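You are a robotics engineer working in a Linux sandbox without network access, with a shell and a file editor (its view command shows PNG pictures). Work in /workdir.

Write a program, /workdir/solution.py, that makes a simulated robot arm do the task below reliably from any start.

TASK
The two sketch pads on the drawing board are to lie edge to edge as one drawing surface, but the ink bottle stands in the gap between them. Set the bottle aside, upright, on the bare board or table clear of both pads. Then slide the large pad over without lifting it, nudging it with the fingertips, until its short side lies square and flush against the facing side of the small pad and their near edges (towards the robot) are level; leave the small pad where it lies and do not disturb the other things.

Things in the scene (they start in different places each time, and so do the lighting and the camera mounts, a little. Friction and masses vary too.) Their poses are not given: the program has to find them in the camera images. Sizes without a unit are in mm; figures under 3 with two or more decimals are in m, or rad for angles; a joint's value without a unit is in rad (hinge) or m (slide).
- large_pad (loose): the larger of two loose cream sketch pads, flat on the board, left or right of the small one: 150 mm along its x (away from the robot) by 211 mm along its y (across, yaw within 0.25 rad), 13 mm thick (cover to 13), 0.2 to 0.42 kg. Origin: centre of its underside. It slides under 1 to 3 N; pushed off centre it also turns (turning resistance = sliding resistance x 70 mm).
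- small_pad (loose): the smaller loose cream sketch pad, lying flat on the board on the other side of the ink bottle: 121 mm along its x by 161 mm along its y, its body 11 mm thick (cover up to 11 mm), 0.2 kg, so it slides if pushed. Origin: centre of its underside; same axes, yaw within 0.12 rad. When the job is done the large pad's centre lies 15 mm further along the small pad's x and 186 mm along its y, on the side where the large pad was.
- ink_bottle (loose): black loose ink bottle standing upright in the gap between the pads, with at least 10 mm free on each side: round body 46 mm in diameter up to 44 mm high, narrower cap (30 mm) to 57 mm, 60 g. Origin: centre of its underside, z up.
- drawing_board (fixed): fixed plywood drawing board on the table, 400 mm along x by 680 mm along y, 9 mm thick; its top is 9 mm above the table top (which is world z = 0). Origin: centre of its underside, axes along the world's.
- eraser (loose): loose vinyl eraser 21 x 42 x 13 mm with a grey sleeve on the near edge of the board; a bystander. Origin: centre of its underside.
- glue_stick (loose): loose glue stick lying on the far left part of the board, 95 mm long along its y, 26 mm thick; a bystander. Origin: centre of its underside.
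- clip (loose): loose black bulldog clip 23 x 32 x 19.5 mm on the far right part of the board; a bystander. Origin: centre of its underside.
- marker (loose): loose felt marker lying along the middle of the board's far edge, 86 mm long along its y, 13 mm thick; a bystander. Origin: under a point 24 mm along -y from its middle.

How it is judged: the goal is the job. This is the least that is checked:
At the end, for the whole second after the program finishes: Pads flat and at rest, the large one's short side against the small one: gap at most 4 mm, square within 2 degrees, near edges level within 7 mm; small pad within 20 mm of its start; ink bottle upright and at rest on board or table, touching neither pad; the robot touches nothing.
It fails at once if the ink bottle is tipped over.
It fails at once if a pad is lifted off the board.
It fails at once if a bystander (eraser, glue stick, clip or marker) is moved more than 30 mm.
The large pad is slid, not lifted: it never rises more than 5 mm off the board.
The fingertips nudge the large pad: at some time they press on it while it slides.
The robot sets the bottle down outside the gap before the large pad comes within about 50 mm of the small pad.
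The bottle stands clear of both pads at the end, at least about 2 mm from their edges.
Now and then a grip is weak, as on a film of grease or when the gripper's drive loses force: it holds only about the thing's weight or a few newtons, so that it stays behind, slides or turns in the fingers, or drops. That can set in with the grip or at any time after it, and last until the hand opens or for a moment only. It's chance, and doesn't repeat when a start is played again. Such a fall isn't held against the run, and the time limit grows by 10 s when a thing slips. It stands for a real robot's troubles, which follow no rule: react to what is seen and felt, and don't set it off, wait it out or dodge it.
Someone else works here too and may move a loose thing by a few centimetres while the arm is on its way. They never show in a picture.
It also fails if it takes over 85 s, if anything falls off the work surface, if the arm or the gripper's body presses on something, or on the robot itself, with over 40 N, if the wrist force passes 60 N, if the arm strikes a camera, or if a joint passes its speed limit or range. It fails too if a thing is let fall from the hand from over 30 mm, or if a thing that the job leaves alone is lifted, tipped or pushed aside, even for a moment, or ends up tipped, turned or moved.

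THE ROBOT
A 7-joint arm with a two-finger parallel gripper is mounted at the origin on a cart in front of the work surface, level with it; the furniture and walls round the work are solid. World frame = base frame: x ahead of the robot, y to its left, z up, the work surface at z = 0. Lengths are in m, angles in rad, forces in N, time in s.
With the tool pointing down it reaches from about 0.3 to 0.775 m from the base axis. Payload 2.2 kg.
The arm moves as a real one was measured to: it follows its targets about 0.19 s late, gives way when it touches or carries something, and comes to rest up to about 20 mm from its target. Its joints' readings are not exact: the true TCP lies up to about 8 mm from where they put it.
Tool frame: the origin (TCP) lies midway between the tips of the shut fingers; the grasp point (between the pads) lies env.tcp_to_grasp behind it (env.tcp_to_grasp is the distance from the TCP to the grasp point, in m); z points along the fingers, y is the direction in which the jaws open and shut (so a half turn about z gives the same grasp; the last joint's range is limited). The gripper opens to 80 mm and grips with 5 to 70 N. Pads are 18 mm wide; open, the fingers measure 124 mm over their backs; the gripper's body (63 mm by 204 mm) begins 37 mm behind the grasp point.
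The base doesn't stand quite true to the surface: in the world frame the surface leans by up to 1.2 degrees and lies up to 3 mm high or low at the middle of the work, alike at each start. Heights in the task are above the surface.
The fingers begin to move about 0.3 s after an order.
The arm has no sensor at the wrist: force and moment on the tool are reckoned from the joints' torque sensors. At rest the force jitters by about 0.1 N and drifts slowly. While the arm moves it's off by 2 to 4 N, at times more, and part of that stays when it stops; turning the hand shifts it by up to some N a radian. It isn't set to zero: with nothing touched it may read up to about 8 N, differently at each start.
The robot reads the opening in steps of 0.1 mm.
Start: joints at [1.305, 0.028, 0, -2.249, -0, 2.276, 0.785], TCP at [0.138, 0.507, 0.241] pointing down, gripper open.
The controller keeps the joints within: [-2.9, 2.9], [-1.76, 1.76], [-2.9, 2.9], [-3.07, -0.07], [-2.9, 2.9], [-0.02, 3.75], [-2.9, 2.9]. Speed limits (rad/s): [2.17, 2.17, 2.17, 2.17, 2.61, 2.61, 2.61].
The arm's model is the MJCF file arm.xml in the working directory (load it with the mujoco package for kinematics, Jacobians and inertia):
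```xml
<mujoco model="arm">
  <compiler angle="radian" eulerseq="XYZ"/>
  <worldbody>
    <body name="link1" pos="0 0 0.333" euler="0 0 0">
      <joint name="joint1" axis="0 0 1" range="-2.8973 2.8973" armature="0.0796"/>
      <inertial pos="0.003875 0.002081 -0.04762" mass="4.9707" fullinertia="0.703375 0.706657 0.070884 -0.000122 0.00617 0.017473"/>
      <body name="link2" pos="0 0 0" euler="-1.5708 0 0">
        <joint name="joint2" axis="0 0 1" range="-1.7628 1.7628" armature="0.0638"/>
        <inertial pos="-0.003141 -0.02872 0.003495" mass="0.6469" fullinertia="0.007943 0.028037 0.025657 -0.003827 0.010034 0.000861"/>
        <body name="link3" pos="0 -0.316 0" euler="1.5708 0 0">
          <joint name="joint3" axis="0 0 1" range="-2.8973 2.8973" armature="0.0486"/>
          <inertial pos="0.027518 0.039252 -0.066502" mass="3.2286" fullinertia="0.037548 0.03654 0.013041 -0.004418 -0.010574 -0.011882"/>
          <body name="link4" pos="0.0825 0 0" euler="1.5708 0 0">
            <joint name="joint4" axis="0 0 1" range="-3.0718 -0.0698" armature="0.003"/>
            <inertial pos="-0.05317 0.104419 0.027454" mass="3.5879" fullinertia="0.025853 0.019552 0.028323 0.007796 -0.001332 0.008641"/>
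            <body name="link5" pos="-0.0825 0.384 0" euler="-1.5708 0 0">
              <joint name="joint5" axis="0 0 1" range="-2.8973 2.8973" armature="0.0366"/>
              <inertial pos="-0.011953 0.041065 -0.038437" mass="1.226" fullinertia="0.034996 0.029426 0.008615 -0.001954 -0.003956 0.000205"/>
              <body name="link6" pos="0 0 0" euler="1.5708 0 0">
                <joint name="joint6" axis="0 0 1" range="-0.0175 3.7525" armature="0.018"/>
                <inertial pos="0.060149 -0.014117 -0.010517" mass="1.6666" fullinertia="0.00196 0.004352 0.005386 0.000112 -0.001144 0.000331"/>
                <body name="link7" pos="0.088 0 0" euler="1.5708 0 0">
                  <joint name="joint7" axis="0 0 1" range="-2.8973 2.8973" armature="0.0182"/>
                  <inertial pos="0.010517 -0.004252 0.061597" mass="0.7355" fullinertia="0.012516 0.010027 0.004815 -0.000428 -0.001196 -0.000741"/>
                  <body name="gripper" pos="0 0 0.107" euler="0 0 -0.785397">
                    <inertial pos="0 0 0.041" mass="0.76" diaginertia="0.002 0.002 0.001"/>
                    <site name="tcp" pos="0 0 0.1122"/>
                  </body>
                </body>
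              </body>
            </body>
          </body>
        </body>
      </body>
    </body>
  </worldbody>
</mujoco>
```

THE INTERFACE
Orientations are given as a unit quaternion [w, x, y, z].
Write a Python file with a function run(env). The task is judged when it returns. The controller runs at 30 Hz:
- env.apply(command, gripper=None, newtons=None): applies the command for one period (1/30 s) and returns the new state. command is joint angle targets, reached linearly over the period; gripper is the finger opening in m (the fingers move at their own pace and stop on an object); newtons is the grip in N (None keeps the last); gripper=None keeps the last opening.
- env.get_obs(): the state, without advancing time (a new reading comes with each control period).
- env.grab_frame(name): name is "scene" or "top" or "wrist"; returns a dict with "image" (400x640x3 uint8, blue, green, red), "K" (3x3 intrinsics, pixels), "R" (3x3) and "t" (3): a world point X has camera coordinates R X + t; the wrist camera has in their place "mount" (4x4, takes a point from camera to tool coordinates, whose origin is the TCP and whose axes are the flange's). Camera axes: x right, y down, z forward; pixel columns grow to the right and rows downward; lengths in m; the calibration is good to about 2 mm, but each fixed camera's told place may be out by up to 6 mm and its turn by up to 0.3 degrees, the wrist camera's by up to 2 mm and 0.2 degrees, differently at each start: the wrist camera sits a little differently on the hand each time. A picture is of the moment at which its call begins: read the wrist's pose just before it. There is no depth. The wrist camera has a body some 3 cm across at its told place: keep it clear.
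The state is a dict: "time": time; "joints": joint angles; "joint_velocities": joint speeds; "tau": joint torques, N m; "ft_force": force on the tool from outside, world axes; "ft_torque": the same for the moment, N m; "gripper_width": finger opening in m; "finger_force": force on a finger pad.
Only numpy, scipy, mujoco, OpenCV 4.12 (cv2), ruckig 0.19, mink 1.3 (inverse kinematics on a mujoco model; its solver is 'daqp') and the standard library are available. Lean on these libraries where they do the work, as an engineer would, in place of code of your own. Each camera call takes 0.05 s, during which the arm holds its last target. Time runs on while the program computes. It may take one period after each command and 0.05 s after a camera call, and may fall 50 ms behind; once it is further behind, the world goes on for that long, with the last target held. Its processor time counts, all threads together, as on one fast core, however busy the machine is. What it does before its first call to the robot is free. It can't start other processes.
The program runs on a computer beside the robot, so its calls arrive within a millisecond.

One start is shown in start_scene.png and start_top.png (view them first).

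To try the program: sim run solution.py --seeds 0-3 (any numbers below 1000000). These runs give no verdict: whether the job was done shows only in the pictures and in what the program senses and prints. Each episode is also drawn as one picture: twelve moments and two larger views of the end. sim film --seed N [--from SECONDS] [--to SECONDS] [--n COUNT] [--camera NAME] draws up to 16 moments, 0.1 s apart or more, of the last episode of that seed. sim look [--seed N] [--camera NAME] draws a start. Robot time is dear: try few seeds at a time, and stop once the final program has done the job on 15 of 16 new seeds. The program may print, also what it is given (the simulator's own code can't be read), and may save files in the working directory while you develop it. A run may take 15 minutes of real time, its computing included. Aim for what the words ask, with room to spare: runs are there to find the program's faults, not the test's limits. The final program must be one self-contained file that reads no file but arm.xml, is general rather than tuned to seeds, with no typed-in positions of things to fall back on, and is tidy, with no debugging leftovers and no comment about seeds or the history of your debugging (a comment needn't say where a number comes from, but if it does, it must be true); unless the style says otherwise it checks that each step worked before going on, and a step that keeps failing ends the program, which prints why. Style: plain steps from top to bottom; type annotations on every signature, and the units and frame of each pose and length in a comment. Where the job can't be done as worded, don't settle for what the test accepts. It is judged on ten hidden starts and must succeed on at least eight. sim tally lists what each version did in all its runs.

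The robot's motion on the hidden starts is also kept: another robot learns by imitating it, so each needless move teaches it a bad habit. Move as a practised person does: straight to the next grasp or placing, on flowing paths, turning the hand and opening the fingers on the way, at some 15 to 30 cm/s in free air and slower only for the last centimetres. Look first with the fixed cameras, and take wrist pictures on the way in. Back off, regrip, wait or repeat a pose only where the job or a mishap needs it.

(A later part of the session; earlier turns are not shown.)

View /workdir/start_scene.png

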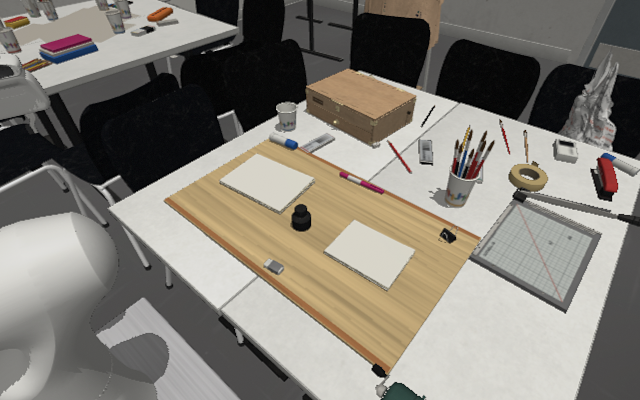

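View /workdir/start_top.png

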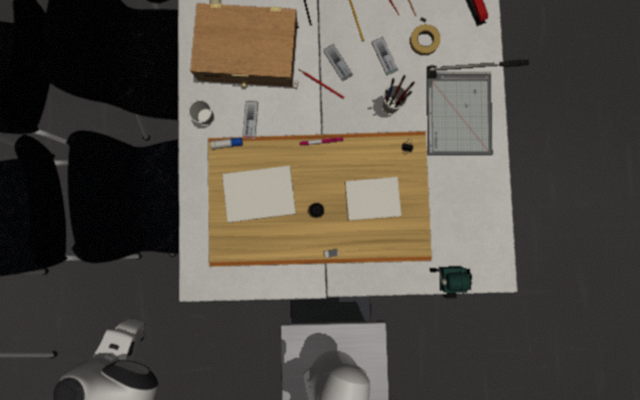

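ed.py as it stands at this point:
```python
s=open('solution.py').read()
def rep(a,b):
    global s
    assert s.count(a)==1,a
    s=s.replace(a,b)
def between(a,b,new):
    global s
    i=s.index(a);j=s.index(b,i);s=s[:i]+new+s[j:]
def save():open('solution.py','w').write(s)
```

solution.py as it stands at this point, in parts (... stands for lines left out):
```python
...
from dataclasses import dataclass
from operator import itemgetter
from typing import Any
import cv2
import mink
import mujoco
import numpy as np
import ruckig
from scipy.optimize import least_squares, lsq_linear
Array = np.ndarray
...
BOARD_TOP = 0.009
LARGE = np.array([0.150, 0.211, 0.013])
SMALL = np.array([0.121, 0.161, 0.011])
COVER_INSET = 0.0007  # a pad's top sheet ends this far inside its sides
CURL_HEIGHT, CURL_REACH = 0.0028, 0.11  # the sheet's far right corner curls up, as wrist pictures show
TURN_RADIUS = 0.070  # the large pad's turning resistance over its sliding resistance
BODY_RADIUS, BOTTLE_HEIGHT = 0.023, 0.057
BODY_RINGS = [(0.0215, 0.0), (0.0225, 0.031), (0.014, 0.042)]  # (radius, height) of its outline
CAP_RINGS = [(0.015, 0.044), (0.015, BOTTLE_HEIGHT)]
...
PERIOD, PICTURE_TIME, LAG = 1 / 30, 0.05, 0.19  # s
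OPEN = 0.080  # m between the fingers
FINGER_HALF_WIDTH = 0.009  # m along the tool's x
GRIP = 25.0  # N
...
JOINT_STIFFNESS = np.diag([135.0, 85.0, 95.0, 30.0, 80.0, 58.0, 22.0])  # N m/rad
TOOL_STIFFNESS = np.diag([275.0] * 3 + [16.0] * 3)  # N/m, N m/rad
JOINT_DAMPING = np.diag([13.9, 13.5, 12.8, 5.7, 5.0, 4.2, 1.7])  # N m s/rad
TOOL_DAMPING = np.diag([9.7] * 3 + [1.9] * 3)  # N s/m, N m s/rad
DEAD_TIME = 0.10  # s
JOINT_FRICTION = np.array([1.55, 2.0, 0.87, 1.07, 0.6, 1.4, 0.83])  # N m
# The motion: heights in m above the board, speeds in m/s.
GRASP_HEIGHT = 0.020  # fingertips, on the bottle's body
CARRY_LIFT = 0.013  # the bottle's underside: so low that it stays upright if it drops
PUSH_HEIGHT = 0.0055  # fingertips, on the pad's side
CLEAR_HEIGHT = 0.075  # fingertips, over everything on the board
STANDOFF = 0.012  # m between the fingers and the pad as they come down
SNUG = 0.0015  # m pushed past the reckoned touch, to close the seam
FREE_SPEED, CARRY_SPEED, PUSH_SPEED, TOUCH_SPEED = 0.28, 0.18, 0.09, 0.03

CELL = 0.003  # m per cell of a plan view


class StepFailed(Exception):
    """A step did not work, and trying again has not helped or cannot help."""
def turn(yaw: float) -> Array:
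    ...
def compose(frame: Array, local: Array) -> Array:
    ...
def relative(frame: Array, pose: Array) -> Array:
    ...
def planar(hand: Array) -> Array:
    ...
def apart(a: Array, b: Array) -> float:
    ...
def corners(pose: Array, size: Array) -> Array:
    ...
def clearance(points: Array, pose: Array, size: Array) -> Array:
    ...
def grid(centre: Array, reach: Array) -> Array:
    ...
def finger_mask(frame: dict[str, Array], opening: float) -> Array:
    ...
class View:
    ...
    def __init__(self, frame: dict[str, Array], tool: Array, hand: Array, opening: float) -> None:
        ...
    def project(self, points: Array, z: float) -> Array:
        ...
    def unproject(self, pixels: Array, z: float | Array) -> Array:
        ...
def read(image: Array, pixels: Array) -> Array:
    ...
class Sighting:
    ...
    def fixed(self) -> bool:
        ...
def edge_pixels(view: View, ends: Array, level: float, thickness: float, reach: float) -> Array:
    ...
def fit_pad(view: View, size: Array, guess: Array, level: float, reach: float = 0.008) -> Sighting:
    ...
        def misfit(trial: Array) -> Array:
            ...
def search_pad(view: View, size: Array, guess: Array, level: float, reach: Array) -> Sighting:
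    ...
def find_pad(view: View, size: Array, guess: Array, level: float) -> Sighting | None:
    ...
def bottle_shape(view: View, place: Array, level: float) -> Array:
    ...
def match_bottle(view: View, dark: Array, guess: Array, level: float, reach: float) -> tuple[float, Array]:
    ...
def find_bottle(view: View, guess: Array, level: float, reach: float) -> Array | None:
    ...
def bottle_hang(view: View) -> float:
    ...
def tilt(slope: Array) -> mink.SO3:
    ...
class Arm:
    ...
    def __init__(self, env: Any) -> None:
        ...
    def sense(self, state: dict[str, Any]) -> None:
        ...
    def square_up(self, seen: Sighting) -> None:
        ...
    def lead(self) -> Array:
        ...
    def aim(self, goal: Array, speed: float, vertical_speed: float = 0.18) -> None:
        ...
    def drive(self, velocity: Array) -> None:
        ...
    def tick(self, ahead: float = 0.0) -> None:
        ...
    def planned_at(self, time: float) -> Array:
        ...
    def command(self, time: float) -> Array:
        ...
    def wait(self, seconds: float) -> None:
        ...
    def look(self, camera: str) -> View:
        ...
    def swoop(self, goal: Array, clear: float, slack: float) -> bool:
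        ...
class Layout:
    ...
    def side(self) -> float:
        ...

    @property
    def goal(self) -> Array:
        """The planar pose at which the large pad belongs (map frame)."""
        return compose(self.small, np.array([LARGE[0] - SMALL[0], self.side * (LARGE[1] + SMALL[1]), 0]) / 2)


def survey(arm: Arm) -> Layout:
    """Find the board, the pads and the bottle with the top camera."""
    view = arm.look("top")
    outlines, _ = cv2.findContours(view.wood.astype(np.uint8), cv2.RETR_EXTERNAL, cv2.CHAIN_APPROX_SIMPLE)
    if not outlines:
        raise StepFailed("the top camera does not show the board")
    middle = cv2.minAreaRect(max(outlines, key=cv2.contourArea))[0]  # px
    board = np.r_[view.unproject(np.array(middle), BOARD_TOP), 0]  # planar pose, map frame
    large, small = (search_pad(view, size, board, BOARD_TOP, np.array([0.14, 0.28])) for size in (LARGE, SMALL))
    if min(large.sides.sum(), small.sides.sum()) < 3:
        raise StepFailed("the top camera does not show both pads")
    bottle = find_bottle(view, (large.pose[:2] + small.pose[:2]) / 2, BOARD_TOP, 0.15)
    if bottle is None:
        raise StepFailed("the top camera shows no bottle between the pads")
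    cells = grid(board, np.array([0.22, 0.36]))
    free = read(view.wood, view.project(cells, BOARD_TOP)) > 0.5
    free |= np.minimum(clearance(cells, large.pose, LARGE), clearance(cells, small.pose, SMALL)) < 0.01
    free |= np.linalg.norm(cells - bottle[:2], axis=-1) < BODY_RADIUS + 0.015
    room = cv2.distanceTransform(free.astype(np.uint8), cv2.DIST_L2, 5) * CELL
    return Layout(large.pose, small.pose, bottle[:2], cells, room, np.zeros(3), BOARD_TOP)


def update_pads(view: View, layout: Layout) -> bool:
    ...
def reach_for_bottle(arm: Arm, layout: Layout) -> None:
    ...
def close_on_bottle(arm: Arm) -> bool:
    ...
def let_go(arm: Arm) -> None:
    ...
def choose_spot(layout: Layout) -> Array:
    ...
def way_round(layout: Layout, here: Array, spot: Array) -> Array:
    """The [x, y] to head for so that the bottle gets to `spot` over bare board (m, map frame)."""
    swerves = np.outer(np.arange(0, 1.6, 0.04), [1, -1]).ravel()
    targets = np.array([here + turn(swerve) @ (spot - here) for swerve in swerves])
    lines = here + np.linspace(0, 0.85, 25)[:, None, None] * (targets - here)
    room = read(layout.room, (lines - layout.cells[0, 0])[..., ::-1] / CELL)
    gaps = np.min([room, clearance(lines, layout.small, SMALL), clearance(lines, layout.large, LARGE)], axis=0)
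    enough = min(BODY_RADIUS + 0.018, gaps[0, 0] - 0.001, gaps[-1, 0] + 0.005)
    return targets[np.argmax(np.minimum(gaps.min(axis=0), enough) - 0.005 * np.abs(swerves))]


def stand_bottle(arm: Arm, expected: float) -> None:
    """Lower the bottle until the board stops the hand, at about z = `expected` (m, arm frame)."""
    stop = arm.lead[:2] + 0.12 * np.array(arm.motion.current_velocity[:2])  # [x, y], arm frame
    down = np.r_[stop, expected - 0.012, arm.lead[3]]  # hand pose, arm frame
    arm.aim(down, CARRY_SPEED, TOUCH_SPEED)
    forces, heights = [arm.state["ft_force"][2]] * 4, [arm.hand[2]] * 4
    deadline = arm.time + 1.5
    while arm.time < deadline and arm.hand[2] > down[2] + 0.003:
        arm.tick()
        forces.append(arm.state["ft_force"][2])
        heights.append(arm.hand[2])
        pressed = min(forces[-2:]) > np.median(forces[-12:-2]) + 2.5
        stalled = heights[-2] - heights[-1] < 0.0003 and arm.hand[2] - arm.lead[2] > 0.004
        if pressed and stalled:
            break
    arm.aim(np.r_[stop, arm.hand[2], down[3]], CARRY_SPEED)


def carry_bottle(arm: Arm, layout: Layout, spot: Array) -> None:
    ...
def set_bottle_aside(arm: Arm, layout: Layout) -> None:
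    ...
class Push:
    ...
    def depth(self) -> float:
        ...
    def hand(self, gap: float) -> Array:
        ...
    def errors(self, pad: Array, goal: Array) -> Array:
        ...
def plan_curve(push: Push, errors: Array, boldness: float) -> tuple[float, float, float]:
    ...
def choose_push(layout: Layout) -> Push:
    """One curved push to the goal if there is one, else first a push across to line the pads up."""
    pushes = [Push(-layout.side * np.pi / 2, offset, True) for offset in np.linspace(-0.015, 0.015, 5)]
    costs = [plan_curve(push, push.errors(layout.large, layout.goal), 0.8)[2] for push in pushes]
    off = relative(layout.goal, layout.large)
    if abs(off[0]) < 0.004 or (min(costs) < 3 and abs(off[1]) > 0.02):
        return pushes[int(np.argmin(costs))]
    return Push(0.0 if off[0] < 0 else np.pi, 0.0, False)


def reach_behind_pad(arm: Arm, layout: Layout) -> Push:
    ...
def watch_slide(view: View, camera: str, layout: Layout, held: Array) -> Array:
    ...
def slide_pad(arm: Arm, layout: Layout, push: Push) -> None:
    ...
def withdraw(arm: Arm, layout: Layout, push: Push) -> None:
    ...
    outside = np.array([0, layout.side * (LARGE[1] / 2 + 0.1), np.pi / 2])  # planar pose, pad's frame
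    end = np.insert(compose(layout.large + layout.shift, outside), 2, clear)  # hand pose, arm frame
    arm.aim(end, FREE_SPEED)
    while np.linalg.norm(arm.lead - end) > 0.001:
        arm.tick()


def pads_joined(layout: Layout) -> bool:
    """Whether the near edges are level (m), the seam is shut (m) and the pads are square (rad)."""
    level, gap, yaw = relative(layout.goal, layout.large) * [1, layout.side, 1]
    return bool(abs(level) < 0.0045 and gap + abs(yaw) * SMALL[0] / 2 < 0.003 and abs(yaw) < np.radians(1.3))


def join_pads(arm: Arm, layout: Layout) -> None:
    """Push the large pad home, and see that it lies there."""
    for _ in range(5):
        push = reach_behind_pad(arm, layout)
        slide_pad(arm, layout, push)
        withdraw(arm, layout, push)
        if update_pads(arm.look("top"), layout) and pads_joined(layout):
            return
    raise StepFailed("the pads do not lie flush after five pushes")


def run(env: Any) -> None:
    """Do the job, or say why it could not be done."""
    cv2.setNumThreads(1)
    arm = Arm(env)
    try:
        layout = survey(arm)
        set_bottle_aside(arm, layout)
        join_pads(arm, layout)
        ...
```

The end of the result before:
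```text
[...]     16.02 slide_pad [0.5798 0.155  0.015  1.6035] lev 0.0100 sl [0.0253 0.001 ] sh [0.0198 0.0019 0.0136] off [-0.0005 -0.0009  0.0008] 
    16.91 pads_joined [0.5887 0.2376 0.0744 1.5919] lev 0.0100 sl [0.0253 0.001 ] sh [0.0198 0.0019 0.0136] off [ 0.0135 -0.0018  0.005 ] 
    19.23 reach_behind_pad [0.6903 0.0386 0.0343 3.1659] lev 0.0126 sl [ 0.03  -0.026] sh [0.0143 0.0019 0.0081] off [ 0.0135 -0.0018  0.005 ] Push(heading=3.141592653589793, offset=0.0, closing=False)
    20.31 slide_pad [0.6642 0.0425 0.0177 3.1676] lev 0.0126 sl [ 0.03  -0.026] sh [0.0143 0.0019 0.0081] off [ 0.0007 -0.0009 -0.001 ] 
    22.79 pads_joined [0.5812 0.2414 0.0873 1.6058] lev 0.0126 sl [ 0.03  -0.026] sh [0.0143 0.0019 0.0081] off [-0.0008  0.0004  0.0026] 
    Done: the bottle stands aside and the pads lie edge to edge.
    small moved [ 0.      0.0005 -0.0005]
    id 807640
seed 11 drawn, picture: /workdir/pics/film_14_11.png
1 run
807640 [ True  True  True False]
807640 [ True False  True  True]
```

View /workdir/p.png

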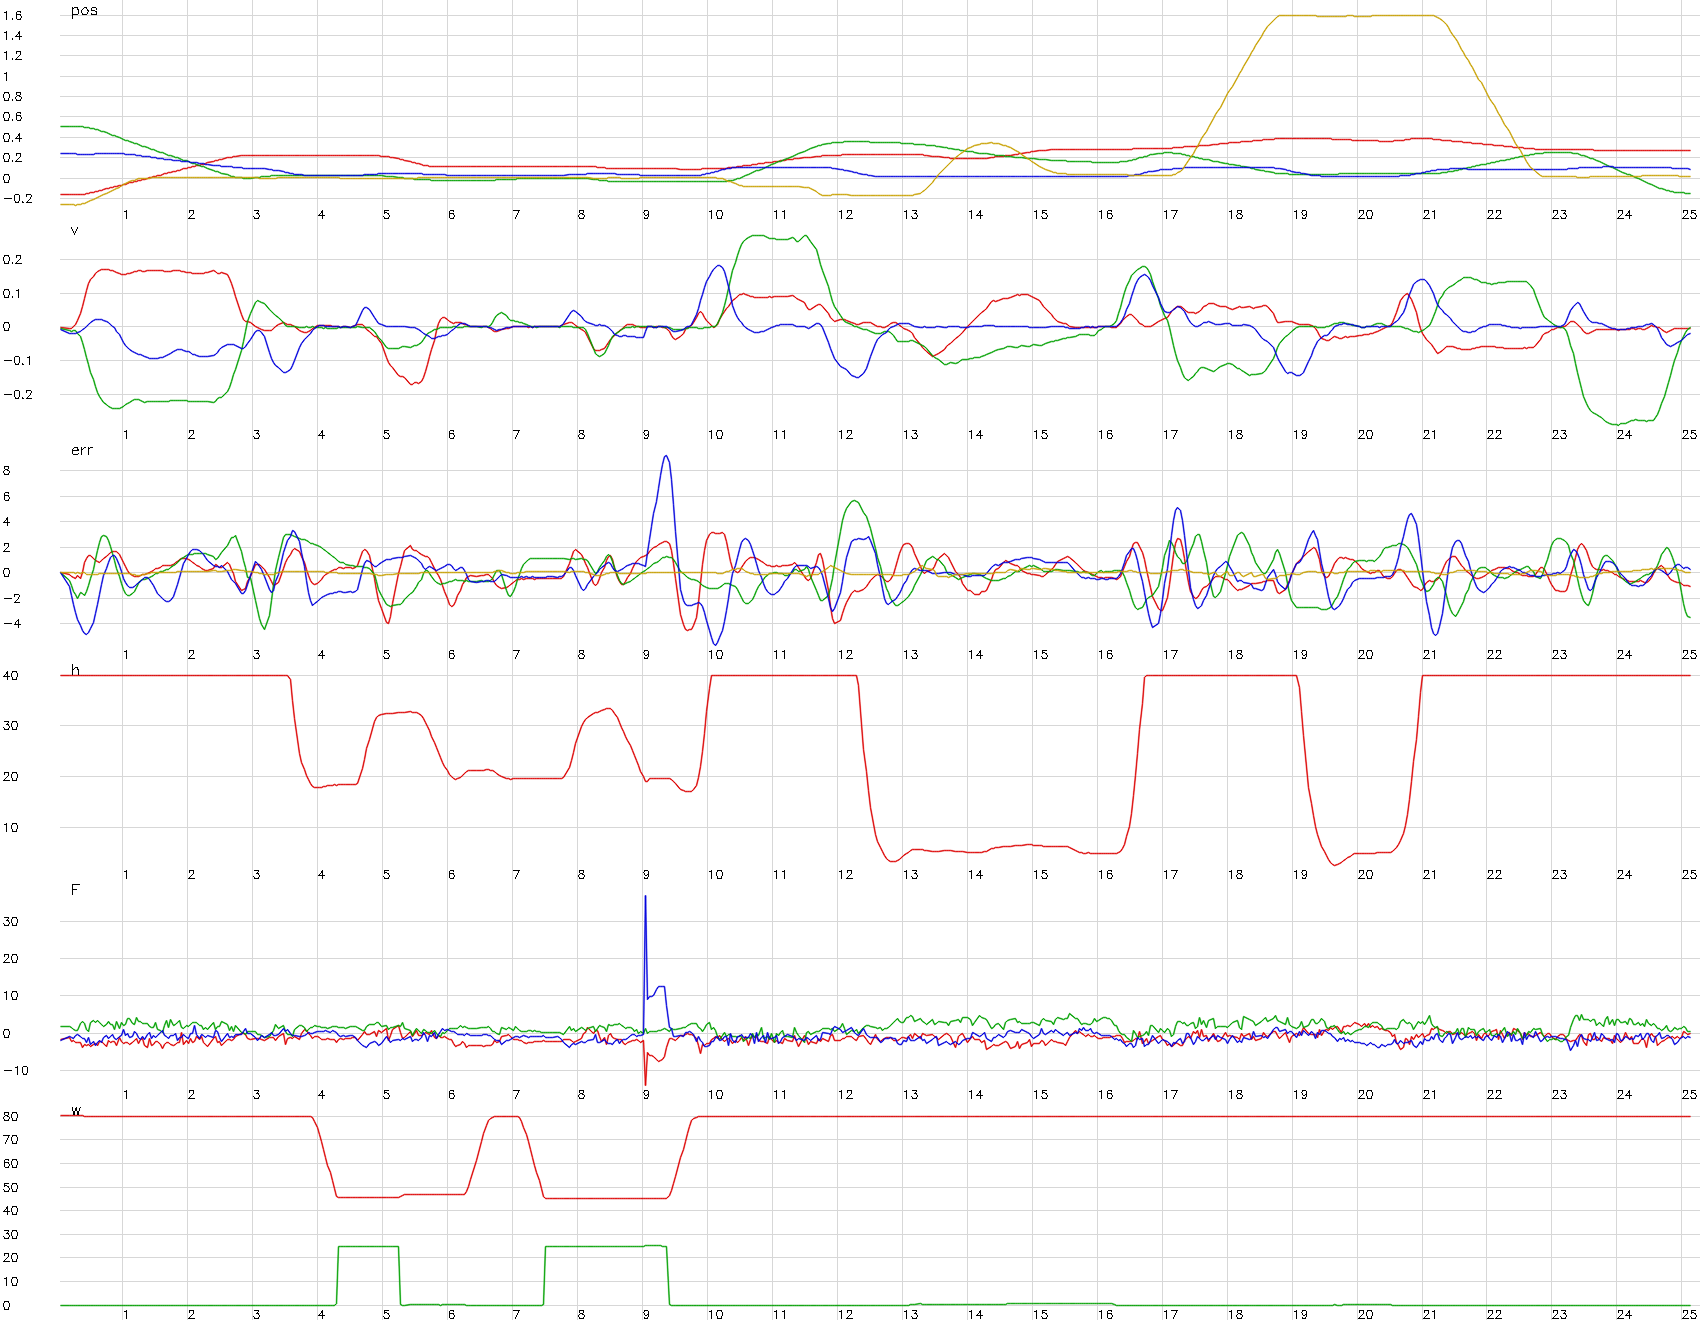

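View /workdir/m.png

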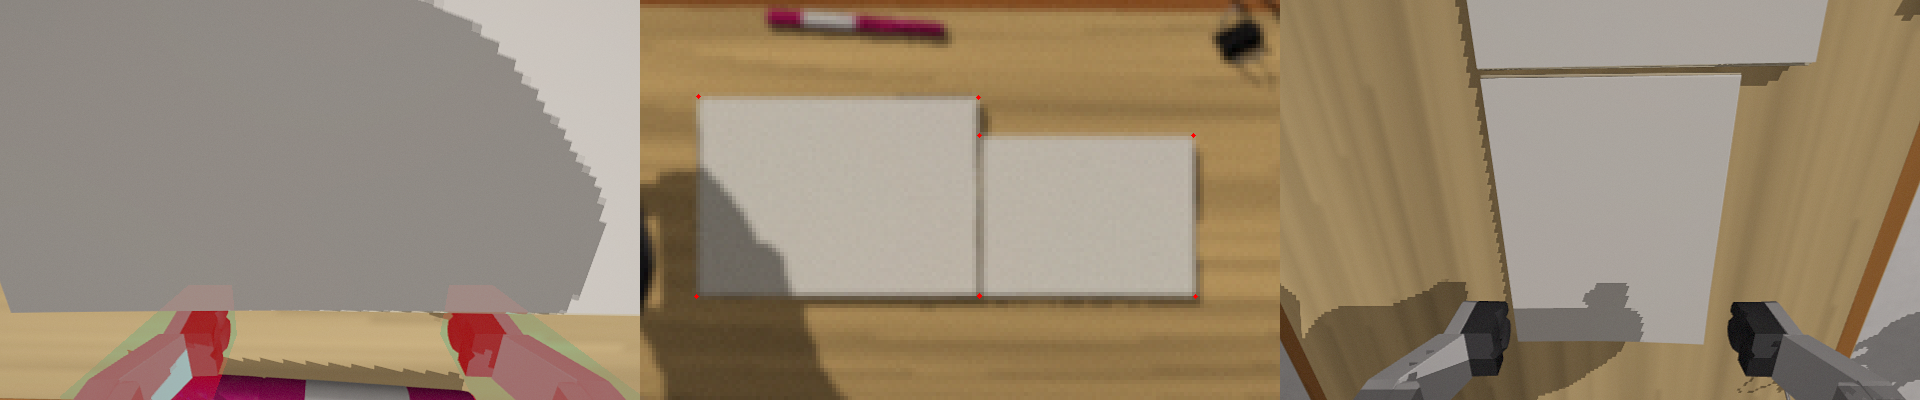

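```bash
cd /workdir; python - <<'E'
from ed import *
between("def pads_joined","def run(",'''def pads_joined(layout: Layout) -> bool:
    """Whether the near edges are level (m), the seam is shut (m) and the pads are square (rad)."""
    step, gap, yaw = relative(layout.goal, layout.large) * [1, layout.side, 1]
    print(f"Seen from above: gap {gap * 1e3:.1f} mm, step {step * 1e3:.1f} mm, skew {np.degrees(yaw):.1f} deg.")
    shut = gap + abs(yaw) * SMALL[0] / 2 < 0.0015  # strict, as the gap reads up to about 2 mm too narrow
    return bool(shut and abs(step) < 0.0045 and abs(yaw) < np.radians(1.3))


def join_pads(arm: Arm, layout: Layout) -> None:
    """Push the large pad home, and see that it lies there."""
    for _ in range(5):
        push = reach_behind_pad(arm, layout)
        slide_pad(arm, layout, push)
        withdraw(arm, layout, push)
        if update_pads(arm.look("top"), layout) and push.closing and pads_joined(layout):
            return
    raise StepFailed("the pads are not seen to lie flush after five pushes")


''')
rep("    return Push(0.0 if off[0] < 0 else np.pi, 0.0, False)\n",'''    across = Push(0.0 if off[0] < 0 else np.pi, 0.0, False)
    stance = compose(layout.large, across.hand(STANDOFF))  # the hand's planar pose, map frame
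    if layout.room_at(corners(stance, np.array([2 * FINGER_HALF_WIDTH, OPEN + 0.012]))[None]).min() < 0.004:
        raise StepFailed("there is no room for the fingers beside the large pad")
    return across
''')
rep("    room = read(layout.room, (lines - layout.cells[0, 0])[..., ::-1] / CELL)\n    gaps = np.min([room, clearance(lines, layout.small, SMALL), clearance(lines, layout.large, LARGE)], axis=0)\n","    gaps = np.minimum(clearance(lines, layout.small, SMALL), clearance(lines, layout.large, LARGE))\n    gaps = np.minimum(gaps, layout.room_at(lines))\n")
rep("\n\ndef survey",'''
    def room_at(self, points: Array) -> Array:
        """Distances (m) from the bystanders and the rim of points [rows, columns, 2] (m, map frame)."""
        return read(self.room, (points - self.cells[0, 0])[..., ::-1] / CELL)


def survey''')
rep("    arm.aim(down, CARRY_SPEED, TOUCH_SPEED)\n","")
rep("down[2] + 0.003:\n","down[2] + 0.003:\n        arm.aim(down, CARRY_SPEED, max(5 * (arm.lead[2] - expected), TOUCH_SPEED))\n")
rep("0.28, 0.18, 0.09, 0.03","0.28, 0.18, 0.09, 0.02")
rep("arm.hand[2] - arm.lead[2] > 0.004","arm.hand[2] - arm.lead[2] > 0.003")
save()
E
cat solution.py | sed -n 300,900p; awk 'length>120' solution.py; sim run solution.py --seeds 100-103
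```

```text
            nearer = (view.eye[2] - middle) * (1 - np.sqrt(shown["m00"] / areas[blob]))
            best = (match, np.r_[place, level + nearer])
    return best


def find_bottle(view: View, guess: Array, level: float, reach: float) -> Array | None:
    """The foot [x, y, z] (m, view's frame) of an upright bottle within `reach` (m) of `guess`.

    Glare lightens the bottle and shadow darkens its surroundings, so several grey levels are tried.
    """
    matches = [match_bottle(view, view.red < grey, guess, level, reach) for grey in (42, 58, 80, 110)]
    match, foot = max(matches, key=itemgetter(0))
    return foot if match > 0.75 else None


def bottle_hang(view: View) -> float:
    """How far (m) the held bottle's side reaches below the fingertips, from a wrist picture."""
    front = compose(planar(view.hand), np.array([BODY_RINGS[0][0], 0, 0]))[:2]  # [x, y], arm frame
    depths = np.arange(-0.003, 0.06, 0.0005)
    red = read(view.red, np.array([[view.project(front, view.hand[2] - depth) for depth in depths]]))[0]
    return float(depths[np.argmax(red > np.median(red[:8]) + 22)])


# ---------------------------------------------------------------- moving

def tilt(slope: Array) -> mink.SO3:
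    """The rotation that gives a level plane a small `slope` (m/m along x and y)."""
    return mink.SO3.exp(np.array([slope[1], -slope[0], 0.0]))


class Arm:
    """Leads the hand along smooth paths whose goal may change on the way. Arm frame throughout."""

    def __init__(self, env: Any) -> None:
        self.env = env
        model = mujoco.MjModel.from_xml_path("arm.xml")
        self.planned, self.measured = mink.Configuration(model), mink.Configuration(model)
        self.tool_task = mink.FrameTask("tcp", "site", position_cost=1.0, orientation_cost=0.5)
        self.elbow_task = mink.PostureTask(model, cost=[0, 0, 0.1, 0, 0, 0, 0])
        self.planner, self.path, self.motion = ruckig.Ruckig(4), ruckig.Trajectory(4), ruckig.InputParameter(4)
        self.slope = np.zeros(2)  # the board's rise along x and y (m/m)
        self.lean = np.zeros(2)  # the slope to which the hand is held square (m/m)
        self.sense(env.get_obs())
        self.planned.update(self.state["joints"])
        self.elbow_task.set_target(self.state["joints"])
        self.motion.current_position = self.hand
        self.motion.max_acceleration = [0.8, 0.8, 0.8, 4.0]  # m/s^2, rad/s^2
        self.motion.max_jerk = [6.0, 6.0, 6.0, 30.0]  # m/s^3, rad/s^3
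        self.history = [np.r_[self.time, self.planned.q]]  # planned joint angles over time
        self.trim = np.zeros(7)  # summed tracking error (rad)
        self.rubbing = np.zeros(7)  # the way each joint last turned, -1 to 1
        self.opening = OPEN
        self.looked = self.time
        self.aim(self.hand, FREE_SPEED)

    def sense(self, state: dict[str, Any]) -> None:
        """Take in a reading: the time (s), and the TCP as a 4 x 4 `tool` and as a hand pose.

        Orientations are reckoned from the board, which thus lies level in wrist pictures.
        """
        self.state, self.time = state, float(state["time"])
        self.measured.update(state["joints"])
        self.tool = self.measured.get_transform_frame_to_world("tcp", "site").as_matrix()
        self.tool[:3, :3] = tilt(-self.slope).as_matrix() @ self.tool[:3, :3]
        self.hand = np.r_[self.tool[:3, 3], np.pi / 2 + np.arctan2(-self.tool[0, 0], self.tool[1, 0])]

    def square_up(self, seen: Sighting) -> None:
        """Correct the board's slope from a wrist picture, to hold both fingertips equally high."""
        self.slope = np.clip(self.slope + 0.6 * seen.slope, -0.03, 0.03)

    @property
    def lead(self) -> Array:
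        """The planned hand pose (m, rad), which the real hand reaches LAG later."""
        return np.array(self.motion.current_position)

    def aim(self, goal: Array, speed: float, vertical_speed: float = 0.18) -> None:
        """Head for the hand pose `goal`, straight as seen from above, at the speeds given (m/s)."""
        way = np.abs(goal - self.lead)
        seconds = max(np.hypot(*way[:2]) / speed, 1e-3)
        across = np.maximum(way[:2] / seconds, 0.25 * speed)
        self.motion.control_interface = ruckig.ControlInterface.Position
        self.motion.per_dof_synchronization = [ruckig.Synchronization.Time] * 2 + [ruckig.Synchronization.No] * 2
        self.motion.max_velocity = [*across, vertical_speed, np.clip(1.5 * way[3] / seconds, 0.3, 1.1)]
        self.motion.target_position, self.motion.target_velocity = goal, np.zeros(4)

    def drive(self, velocity: Array) -> None:
        """Move the hand pose at `velocity` (m/s, rad/s)."""
        self.motion.control_interface = ruckig.ControlInterface.Velocity
        self.motion.target_velocity = velocity

    def tick(self, ahead: float = 0.0) -> None:
        """Follow the path for one period, commanding the point `ahead` (s) further along it."""
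        until = self.time + PERIOD + ahead
        self.planner.calculate(self.motion, self.path)
        point = self.path.at_time(float(np.clip(until - self.history[-1][0], 0, 3 * PERIOD)))
        self.motion.current_position, self.motion.current_velocity, self.motion.current_acceleration = point
        self.lean += 0.12 * (self.slope - self.lean)
        down = tilt(self.lean) @ mink.SO3.from_z_radians(self.lead[3]) @ mink.SO3.from_x_radians(np.pi)
        self.tool_task.set_target(mink.SE3.from_rotation_and_translation(down, self.lead[:3]))
        for _ in range(2):
            step = mink.solve_ik(self.planned, [self.tool_task, self.elbow_task], 1.0, "daqp", 1e-6)
            self.planned.integrate_inplace(step, 1.0)
        self.history = self.history[-15:] + [np.r_[until, self.planned.q]]
        self.sense(self.env.apply(self.command(until), self.opening, GRIP))

    def planned_at(self, time: float) -> Array:
        """The planned joint angles (rad) at a recent time (s)."""
        times, *angles = np.transpose(self.history)
        return np.array([np.interp(time, times, angle) for angle in angles])

    def command(self, time: float) -> Array:
        """Joint targets (rad) for `time` (s) that make the soft drives follow the plan, LAG late."""
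        step = 2 * PERIOD
        before, joints, after = (self.planned_at(time + DEAD_TIME - LAG + i * step) for i in (-1, 0, 1))
        velocity, acceleration = (after - before) / (2 * step), (after - 2 * joints + before) / step**2
        elapsed = time - self.history[-2][0]
        self.rubbing = np.clip(self.rubbing + velocity * elapsed / 0.001, -1, 1)
        jacobian = self.planned.get_frame_jacobian("tcp", "site")
        stiffness = JOINT_STIFFNESS + jacobian.T @ TOOL_STIFFNESS @ jacobian
        damping = JOINT_DAMPING + jacobian.T @ TOOL_DAMPING @ jacobian
        torque = self.planned.get_inertia_matrix() @ acceleration + damping @ velocity + JOINT_FRICTION * self.rubbing
        error = self.planned_at(self.time - LAG) - self.state["joints"]
        self.trim = np.clip(self.trim + 2.5 * elapsed * error, -0.05, 0.05)
        return joints + np.linalg.solve(stiffness, torque) + self.trim + 0.3 * error

    def wait(self, seconds: float) -> None:
        """Keep following the path for a time (s)."""
        for _ in range(round(seconds / PERIOD)):
            self.tick()

    def look(self, camera: str) -> View:
        """Take a picture without breaking the hand's stride."""
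        self.tick(PICTURE_TIME / 2)
        view = View(self.env.grab_frame(camera), self.tool, self.hand, self.state["gripper_width"])
        self.sense(self.env.get_obs())
        self.looked = self.time
        return view

    def swoop(self, goal: Array, clear: float, slack: float) -> bool:
        """Aim along an arch to the hand pose `goal`; tell whether the path has got there.

        The fingertips stay at z = `clear` (m) or above until within `slack` (m) of over the goal.
        """
        distance = apart(self.lead, goal)
        target = goal.copy()
        if distance > slack:
            target[2] = clear + min(0.3 * distance, max(self.lead[2] - clear, 0.02))
            if self.lead[2] < clear - 0.02:
                target[[0, 1, 3]] = planar(self.lead)
        sinking = float(np.clip(5 * (self.lead[2] - goal[2]), 0.05, 0.15))
        if distance > 0.1:
            sinking = max(FREE_SPEED * (self.lead[2] - clear) / distance, 0.02)
        self.aim(target, FREE_SPEED, sinking if target[2] < self.lead[2] else 0.18)
        return bool(np.linalg.norm(self.lead[:3] - goal[:3]) < 0.001)


# ---------------------------------------------------------------- the layout

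@dataclass
class Layout:
    """What is known of the things (m, rad)."""
    large: Array  # planar pose, map frame
    small: Array  # planar pose, map frame
    bottle: Array  # [x, y], map frame
    cells: Array  # plan-view cells [rows, columns, 2] over the board, map frame
    room: Array  # each cell's distance from the bystanders and the board's rim
    shift: Array  # add to a planar pose in the map frame to get it in the arm frame
    level: float  # z of the board near the hand, arm frame

    @property
    def side(self) -> float:
        """+1 if the large pad lies to the left of the small one, else -1."""
        return float(np.sign(relative(self.small, self.large)[1]))

    @property
    def goal(self) -> Array:
        """The planar pose at which the large pad belongs (map frame)."""
        return compose(self.small, np.array([LARGE[0] - SMALL[0], self.side * (LARGE[1] + SMALL[1]), 0]) / 2)

    def room_at(self, points: Array) -> Array:
        """Distances (m) from the bystanders and the rim of points [rows, columns, 2] (m, map frame)."""
        return read(self.room, (points - self.cells[0, 0])[..., ::-1] / CELL)


def survey(arm: Arm) -> Layout:
    """Find the board, the pads and the bottle with the top camera."""
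    view = arm.look("top")
    outlines, _ = cv2.findContours(view.wood.astype(np.uint8), cv2.RETR_EXTERNAL, cv2.CHAIN_APPROX_SIMPLE)
    if not outlines:
        raise StepFailed("the top camera does not show the board")
    middle = cv2.minAreaRect(max(outlines, key=cv2.contourArea))[0]  # px
    board = np.r_[view.unproject(np.array(middle), BOARD_TOP), 0]  # planar pose, map frame
    large, small = (search_pad(view, size, board, BOARD_TOP, np.array([0.14, 0.28])) for size in (LARGE, SMALL))
    if min(large.sides.sum(), small.sides.sum()) < 3:
        raise StepFailed("the top camera does not show both pads")
    bottle = find_bottle(view, (large.pose[:2] + small.pose[:2]) / 2, BOARD_TOP, 0.15)
    if bottle is None:
        raise StepFailed("the top camera shows no bottle between the pads")
    cells = grid(board, np.array([0.22, 0.36]))
    free = read(view.wood, view.project(cells, BOARD_TOP)) > 0.5
    free |= np.minimum(clearance(cells, large.pose, LARGE), clearance(cells, small.pose, SMALL)) < 0.01
    free |= np.linalg.norm(cells - bottle[:2], axis=-1) < BODY_RADIUS + 0.015
    room = cv2.distanceTransform(free.astype(np.uint8), cv2.DIST_L2, 5) * CELL
    return Layout(large.pose, small.pose, bottle[:2], cells, room, np.zeros(3), BOARD_TOP)


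def update_pads(view: View, layout: Layout) -> bool:
    """Bring the pads' poses up to date from a top picture; tell whether it showed both."""
    large = find_pad(view, LARGE, layout.large, BOARD_TOP)
    small = find_pad(view, SMALL, layout.small, BOARD_TOP)
    if large:
        layout.large = large.pose
    if small:
        layout.small = small.pose
    return bool(large and small)


# ---------------------------------------------------------------- the bottle

def reach_for_bottle(arm: Arm, layout: Layout) -> None:
    """Bring the open fingers down round the bottle, guided by wrist pictures on the way in."""
    place = layout.bottle + layout.shift[:2]  # [x, y], arm frame
    levels = [layout.level]  # the board's z as each picture gave it, arm frame
    seen_at, deadline = -np.inf, arm.time + 8
    while arm.time < deadline:
        sure = arm.time - seen_at < 1.5
        high = arm.hand[2] > layout.level + 0.055
        due = arm.time - arm.looked > 0.12 if high else not sure
        if due and apart(arm.hand, place) < 0.14:
            foot = find_bottle(arm.look("wrist"), place, layout.level, 0.09)
            if foot is not None:
                place, seen_at, sure = foot[:2], arm.time, True
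                if high:
                    levels.append(foot[2])
                    layout.level = float(np.median(levels[-3:]))
        goal = np.r_[place, layout.level + (GRASP_HEIGHT if sure else 0.1), np.pi / 2]
        if arm.swoop(goal, layout.level + CLEAR_HEIGHT, 0.012) and sure:
            if apart(place, layout.bottle) < 0.016:  # any further, and the bottle has been moved
                layout.shift[:2] = place - layout.bottle
            layout.bottle = place - layout.shift[:2]
            return
        arm.tick()
    raise StepFailed("the wrist camera does not show the bottle standing upright")


def close_on_bottle(arm: Arm) -> bool:
    """Shut the fingers; tell whether they stopped on the bottle's body."""
    arm.opening = 0.0
    widths, deadline = [OPEN] * 3, arm.time + 2
    while arm.time < deadline:
        arm.tick()
        widths.append(arm.state["gripper_width"])
        if widths[-1] < OPEN - 0.01 and np.ptp(widths[-3:]) < 0.0003:
            break
    return abs(widths[-1] - 2 * BODY_RADIUS) < 0.004


def let_go(arm: Arm) -> None:
    """Open the fingers and wait until they have left the bottle."""
    arm.opening = OPEN
    deadline = arm.time + 2
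    while arm.state["gripper_width"] < 2 * BODY_RADIUS + 0.003:
        if arm.time > deadline:
            raise StepFailed("the fingers do not open")
        arm.tick()


def choose_spot(layout: Layout) -> Array:
    """The nearest bare [x, y] (m, map frame) where the bottle is out of the pads' and hand's way."""
    worked = LARGE[:2] + [0.12, 0.0]  # the large pad with room for the hand at its long sides
    sweep = np.min([clearance(layout.cells, pose, worked) for pose in np.linspace(layout.large, layout.goal, 4)], 0)
    spare = np.min([layout.room - 0.022, sweep - 0.015, clearance(layout.cells, layout.small, SMALL) - 0.045], 0)
    cost = np.linalg.norm(layout.cells - layout.bottle, axis=-1) + 30 * np.maximum(BODY_RADIUS - spare, 0)
    cost += 0.2 * (layout.cells[..., 0] > layout.small[0])  # the near side spares a long reach
    best = np.unravel_index(cost.argmin(), cost.shape)
    if spare[best] < BODY_RADIUS - 0.018:
        raise StepFailed("there is no bare spot for the bottle")
    return layout.cells[best]


def way_round(layout: Layout, here: Array, spot: Array) -> Array:
    """The [x, y] to head for so that the bottle gets to `spot` over bare board (m, map frame)."""
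    swerves = np.outer(np.arange(0, 1.6, 0.04), [1, -1]).ravel()
    targets = np.array([here + turn(swerve) @ (spot - here) for swerve in swerves])
    lines = here + np.linspace(0, 0.85, 25)[:, None, None] * (targets - here)
< truncated lines 286-299 >
...ted), TOUCH_SPEED))
        arm.tick()
        forces.append(arm.state["ft_force"][2])
        heights.append(arm.hand[2])
        pressed = min(forces[-2:]) > np.median(forces[-12:-2]) + 2.5
        stalled = heights[-2] - heights[-1] < 0.0003 and arm.hand[2] - arm.lead[2] > 0.003
        if pressed and stalled:
            break
    arm.aim(np.r_[stop, arm.hand[2], down[3]], CARRY_SPEED)


def carry_bottle(arm: Arm, layout: Layout, spot: Array) -> None:
    """Carry the bottle low to `spot` (m, map frame) and stand it there, or at once if it slips."""
    grasp = np.r_[arm.lead[:2], arm.hand[2], arm.lead[3]]  # hand pose, arm frame
    raised = grasp + [0, 0, CARRY_LIFT, 0]
    arm.aim(raised, CARRY_SPEED)
    hang, slip = bottle_hang(arm.look("wrist")), 0.0
    deadline = arm.time + 6
    while apart(arm.lead, spot + layout.shift[:2]) > 0.004 and arm.time < deadline:
        if arm.time - arm.looked > 0.09:
            slip = bottle_hang(arm.look("wrist")) - hang
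        if abs(slip) > 0.005 or arm.state["gripper_width"] < 2 * BODY_RADIUS - 0.005:
            print("The bottle slipped: setting it down to grip it again.")
            break
        if arm.hand[2] > grasp[2] + 0.003:
            target = way_round(layout, arm.lead[:2] - layout.shift[:2], spot) + layout.shift[:2]
            arm.aim(np.r_[target, raised[2:]], CARRY_SPEED)
        arm.tick()

    stand_bottle(arm, grasp[2] + np.clip(slip, 0, CARRY_LIFT))
    if abs(slip) < 0.002:
        layout.level += np.clip(arm.hand[2] - grasp[2], -0.003, 0.003)


def set_bottle_aside(arm: Arm, layout: Layout) -> None:
    """Move the bottle from the gap to a bare spot, and see that it stands there."""
    for _ in range(4):
        reach_for_bottle(arm, layout)
        arm.opening = 0.0
        update_pads(arm.look("top"), layout)
        spot = choose_spot(layout)
        if close_on_bottle(arm):
            carry_bottle(arm, layout, spot)
        let_go(arm)
        standing = find_bottle(arm.look("wrist"), arm.hand[:2], layout.level, 0.09)
        layout.bottle = (arm.hand if standing is None else standing)[:2] - layout.shift[:2]
        if standing is not None and apart(layout.bottle, spot) < 0.015:
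            return
    raise StepFailed("the bottle could not be carried out of the gap in four tries")


# ---------------------------------------------------------------- the large pad

@dataclass
class Push:
    """A push with both open fingertips on one side of the large pad."""
    heading: float  # direction of the push in the pad's frame (rad)
    offset: float  # the hand's place along that side, to the left of its middle (m)
    closing: bool  # towards the small pad, rather than across to line the pads up

    @property
    def depth(self) -> float:
        """From the pushed side to the pad's centre (m)."""
        return float(LARGE[1 if self.closing else 0] / 2)

    def hand(self, gap: float) -> Array:
        """The hand's planar pose in the pad's frame, with `gap` (m) between fingers and pad."""
        behind = np.array([-self.depth - FINGER_HALF_WIDTH - gap, self.offset])
        return np.r_[turn(self.heading) @ behind, np.pi / 2 if self.closing else self.heading]

    def errors(self, pad: Array, goal: Array) -> Array:
        """[way left to go (m), drift to the left (m), yaw (rad)] of planar pose `pad` from `goal`."""
        off = relative(goal, pad)
        along, left = turn(-self.heading) @ off[:2]
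        return np.array([SNUG - along, left, off[2]] if self.closing else [-along, 0.0, off[2]])


def plan_curve(push: Push, errors: Array, boldness: float) -> tuple[float, float, float]:
    """The gentlest curve that cancels `errors` (see Push.errors) with both fingertips on the pad.

    A force of slope s (sideways over forward), centred p to the left on the pushed side, makes the
    pad drift by s and turn by -(depth s + p) / TURN_RADIUS^2 per metre. Friction bounds s and the
    fingers' spread bounds p; `boldness` is the share of those bounds to use.
    Returns the curve's first drift (m/m), its first curvature (rad/m) and its cost.
    """
    count = 8
    length = max(errors[0] - 0.02, 0.015)  # m: be lined up a little before arriving
    step = length / count
    drift = np.c_[0.45 * np.eye(count), np.zeros((count, count))]
    centre = np.c_[np.zeros((count, count)), 0.045 * np.eye(count)]
    bend, bias = -(push.depth * drift + centre) / TURN_RADIUS**2, -push.offset / TURN_RADIUS**2
    to_go = length - step * (np.arange(count) + 0.5)
    effect = step * np.array([drift.sum(axis=0) + to_go @ bend, bend.sum(axis=0)])
    unsteered = np.array([errors[1] + errors[2] * length + bias * length**2 / 2, errors[2] + bias * length])
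    tolerance = np.array([0.002, 0.005] if push.closing else [0.02, 0.02])  # m, rad
    effort = np.r_[np.eye(2 * count), bend / 8] / np.sqrt(count)  # little of the bounds, little turning
    idle = np.r_[np.zeros(2 * count), np.full(count, -bias / 8)] / np.sqrt(count)
    best = lsq_linear(np.r_[effect / tolerance[:, None], effort], np.r_[-unsteered / tolerance, idle],
                      bounds=(-boldness, boldness), method="bvls")
    return float(drift[0] @ best.x), float(bend[0] @ best.x + bias), float(best.cost)


def choose_push(layout: Layout) -> Push:
    """One curved push to the goal if there is one, else first a push across to line the pads up."""
    pushes = [Push(-layout.side * np.pi / 2, offset, True) for offset in np.linspace(-0.015, 0.015, 5)]
    costs = [plan_curve(push, push.errors(layout.large, layout.goal), 0.8)[2] for push in pushes]
    off = relative(layout.goal, layout.large)
    if abs(off[0]) < 0.004 or (min(costs) < 3 and abs(off[1]) > 0.02):
        return pushes[int(np.argmin(costs))]
    across = Push(0.0 if off[0] < 0 else np.pi, 0.0, False)
    stance = compose(layout.large, across.hand(STANDOFF))  # the hand's planar pose, map frame
    if layout.room_at(corners(stance, np.array([2 * FINGER_HALF_WIDTH, OPEN + 0.012]))[None]).min() < 0.004:
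        raise StepFailed("there is no room for the fingers beside the large pad")
    return across


def reach_behind_pad(arm: Arm, layout: Layout) -> Push:
    """Bring the fingertips down beside the large pad, looking on the way; return the push to make."""
    push, chosen_for = choose_push(layout), relative(layout.goal, layout.large)
    pad = layout.large + layout.shift  # planar pose, arm frame
    seen_at, deadline = -np.inf, arm.time + 8
    camera = "top"
    while arm.time < deadline:
        if apart(arm.hand, compose(pad, push.hand(STANDOFF))) < 0.16 and arm.time - arm.looked > 0.09:
            if camera == "top" and push.closing:  # in a push across, the arm hides the pad from above
                update_pads(arm.look("top"), layout)
                if apart(pad, layout.large + layout.shift) > 0.02:
                    pad = layout.large + layout.shift
            elif seen := find_pad(arm.look("wrist"), LARGE, pad, layout.level):
                pad, layout.level, seen_at = seen.pose, seen.level, arm.time
                arm.square_up(seen)
                if apart(pad, layout.large + layout.shift) > 0.02:  # it has been moved
                    layout.large = pad - layout.shift
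                layout.shift = pad - layout.large
            camera = "wrist" if camera == "top" else "top"
            if apart(relative(layout.goal, layout.large), chosen_for) > 0.008:
                push, chosen_for = choose_push(layout), relative(layout.goal, layout.large)
        sure = arm.time - seen_at < 2
        goal = np.insert(compose(pad, push.hand(STANDOFF)), 2, layout.level + (PUSH_HEIGHT if sure else 0.09))
        slack = 0.03 if arm.lead[2] > layout.level + 0.04 else 0.008
        if arm.swoop(goal, layout.level + CLEAR_HEIGHT, slack) and sure:
            return push
        arm.tick()
    raise StepFailed("the wrist camera does not show the large pad")


def watch_slide(view: View, camera: str, layout: Layout, held: Array) -> Array:
    """Use a picture taken in mid-push; `held` and the result are the pad's planar pose in the hand's."""
    pad = compose(planar(view.hand), held)  # arm frame
    if camera == "wrist":
        seen = fit_pad(view, LARGE, pad, layout.level)
        if seen.sides.sum() >= 3:
            layout.level += 0.5 * (seen.level - layout.level)
        if seen.sides.any():
            return held + 0.7 * (relative(planar(view.hand), seen.pose) - held)
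    else:
        expected = pad - layout.shift  # planar pose, map frame
        gap_shows = abs(relative(layout.goal, expected)[1]) > 0.02
        seen = fit_pad(view, LARGE, expected, BOARD_TOP)
        if gap_shows and not seen.fixed():
            seen = find_pad(view, LARGE, expected, BOARD_TOP) or seen
        if seen.sides.sum() >= 2:
            layout.shift += 0.5 * (expected - seen.pose)
        small = find_pad(view, SMALL, layout.small, BOARD_TOP) if gap_shows else None
        if small and apart(small.pose, layout.small) > 0.003:
            layout.small = small.pose
    return held


def slide_pad(arm: Arm, layout: Layout, push: Push) -> None:
    """Push the pad along its curve, steering by both cameras in turn, and ease it into place."""
    start, first_shift = arm.lead, layout.shift.copy()  # hand pose (arm frame); see Layout
    square = relative(push.hand(0.0), np.zeros(3))  # the pad's planar pose in the hand's, on both tips
    held, camera, deadline = square, "wrist", arm.time + 10
    while True:
        if apart(arm.hand, start) > STANDOFF + 0.003 and arm.time - arm.looked > 0.09:
            held = watch_slide(arm.look(camera), camera, layout, held)
            camera = "top" if camera == "wrist" and push.closing else "wrist"
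        pad = compose(planar(arm.lead), held)  # arm frame
        errors = push.errors(pad - layout.shift, layout.goal)
        forward = turn(pad[2] - layout.shift[2] + push.heading)
        height = layout.level + PUSH_HEIGHT
        strayed = max(apart(held, square), apart(layout.shift, first_shift))
        if strayed > 0.025 or abs(held[2] - square[2]) > 0.15 or arm.time > deadline:
            print("The pad got away from the fingertips: taking a new stance.")
            end = arm.lead
            break
        if errors[0] < 0.004:
            rest = max(errors[0], 0.001)
            home = pad + np.r_[forward[:, 0] * rest, np.clip(-errors[2], -8 * rest, 8 * rest)]  # arm frame
            end = np.insert(compose(home, relative(held, np.zeros(3))), 2, height)
            break
        drift, curvature, speed = 0.0, 0.0, 0.05
        if apart(arm.lead, start) > STANDOFF:
            drift, curvature, _ = plan_curve(push, errors, 1.0)
            speed = PUSH_SPEED
        speed = min(speed, 0.012 + 1.5 * errors[0])
        swing = turn(np.pi / 2) @ (arm.lead[:2] - pad[:2])
        velocity = speed * (forward @ [1.0, drift] + curvature * swing)
        arm.drive(np.r_[velocity, 4 * (height - arm.lead[2]), speed * curvature])
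        arm.tick()

    arm.aim(end, TOUCH_SPEED)
    deadline = arm.time + 0.3
    while (end[:2] - arm.hand[:2]) @ forward[:, 0] > 0.001 and arm.time < deadline:
        arm.tick()
    layout.large = compose(planar(arm.hand), held) - layout.shift


def withdraw(arm: Arm, layout: Layout, push: Push) -> None:
    """Take the hand off the pad, up and past its outer end, which uncovers it for the top camera."""
    start, clear = arm.lead, layout.level + CLEAR_HEIGHT  # hand pose and z, arm frame
    back = -0.03 * turn(layout.large[2] + push.heading)[:, 0]  # [x, y], arm frame
    arm.aim(start + np.r_[back, 0, 0], CARRY_SPEED)
    while apart(arm.lead, start) < 0.002:
        arm.tick()
    arm.aim(np.r_[start[:2] + back / 2, clear, start[3]], CARRY_SPEED)
    while not push.closing and arm.lead[2] < clear - 0.02:
        arm.tick()
    outside = np.array([0, layout.side * (LARGE[1] / 2 + 0.1), np.pi / 2])  # planar pose, pad's frame
    end = np.insert(compose(layout.large + layout.shift, outside), 2, clear)  # hand pose, arm frame
    arm.aim(end, FREE_SPEED)
    while np.linalg.norm(arm.lead - end) > 0.001:
        arm.tick()


def pads_joined(layout: Layout) -> bool:
    """Whether the near edges are level (m), the seam is shut (m) and the pads are square (rad)."""
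    step, gap, yaw = relative(layout.goal, layout.large) * [1, layout.side, 1]
    print(f"Seen from above: gap {gap * 1e3:.1f} mm, step {step * 1e3:.1f} mm, skew {np.degrees(yaw):.1f} deg.")
    shut = gap + abs(yaw) * SMALL[0] / 2 < 0.0015  # strict, as the gap reads up to about 2 mm too narrow
    return bool(shut and abs(step) < 0.0045 and abs(yaw) < np.radians(1.3))


def join_pads(arm: Arm, layout: Layout) -> None:
    """Push the large pad home, and see that it lies there."""
    for _ in range(5):
        push = reach_behind_pad(arm, layout)
        slide_pad(arm, layout, push)
        withdraw(arm, layout, push)
        if update_pads(arm.look("top"), layout) and push.closing and pads_joined(layout):
            return
    raise StepFailed("the pads are not seen to lie flush after five pushes")


def run(env: Any) -> None:
    """Do the job, or say why it could not be done."""
    cv2.setNumThreads(1)
    arm = Arm(env)
    try:
        layout = survey(arm)
        set_bottle_aside(arm, layout)
        join_pads(arm, layout)
        print("Done: the bottle stands aside and the pads lie edge to edge.")
    except StepFailed as failure:
        print(f"Stopped: {failure}.")
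    arm.drive(np.zeros(4))
    arm.wait(LAG)
seed 100: ran (15.12 s, 0.06 s of it while the program computed)
  peaks (forces smoothed over 0.04 s; joint_speed as a share of its limit): {'wrist_N': 9.64, 'joint_speed': 0.34}
  printed:
    Seen from above: gap -1.9 mm, step -1.1 mm, skew -0.3 deg.
    Done: the bottle stands aside and the pads lie edge to edge.
seed 101: ran (15.92 s, 0.06 s of it while the program computed)
  peaks (forces smoothed over 0.04 s; joint_speed as a share of its limit): {'wrist_N': 9.05, 'joint_speed': 0.35}
  printed:
    Seen from above: gap -1.8 mm, step -0.5 mm, skew 0.2 deg.
    Done: the bottle stands aside and the pads lie edge to edge.
seed 102: ran (15.82 s, 0.06 s of it while the program computed)
  peaks (forces smoothed over 0.04 s; joint_speed as a share of its limit): {'wrist_N': 8.23, 'joint_speed': 0.35}
  printed:
    Seen from above: gap -0.6 mm, step -0.7 mm, skew -0.2 deg.
    Done: the bottle stands aside and the pads lie edge to edge.
seed 103: ran (15.64 s, 0.06 s of it while the program computed)
  peaks (forces smoothed over 0.04 s; joint_speed as a share of its limit): {'wrist_N': 8.21, 'joint_speed': 0.39}
  printed:
    Seen from above: gap -2.7 mm, step 0.1 mm, skew -0.1 deg.
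    Done: the bottle stands aside and the pads lie edge to edge.
seed 100 drawn, picture: /workdir/pics/film_18_100.png
seed 101 drawn, picture: /workdir/pics/film_18_101.png
seed 102 drawn, picture: /workdir/pics/film_18_102.png
seed 103 drawn, picture: /workdir/pics/film_18_103.png
4 run
```

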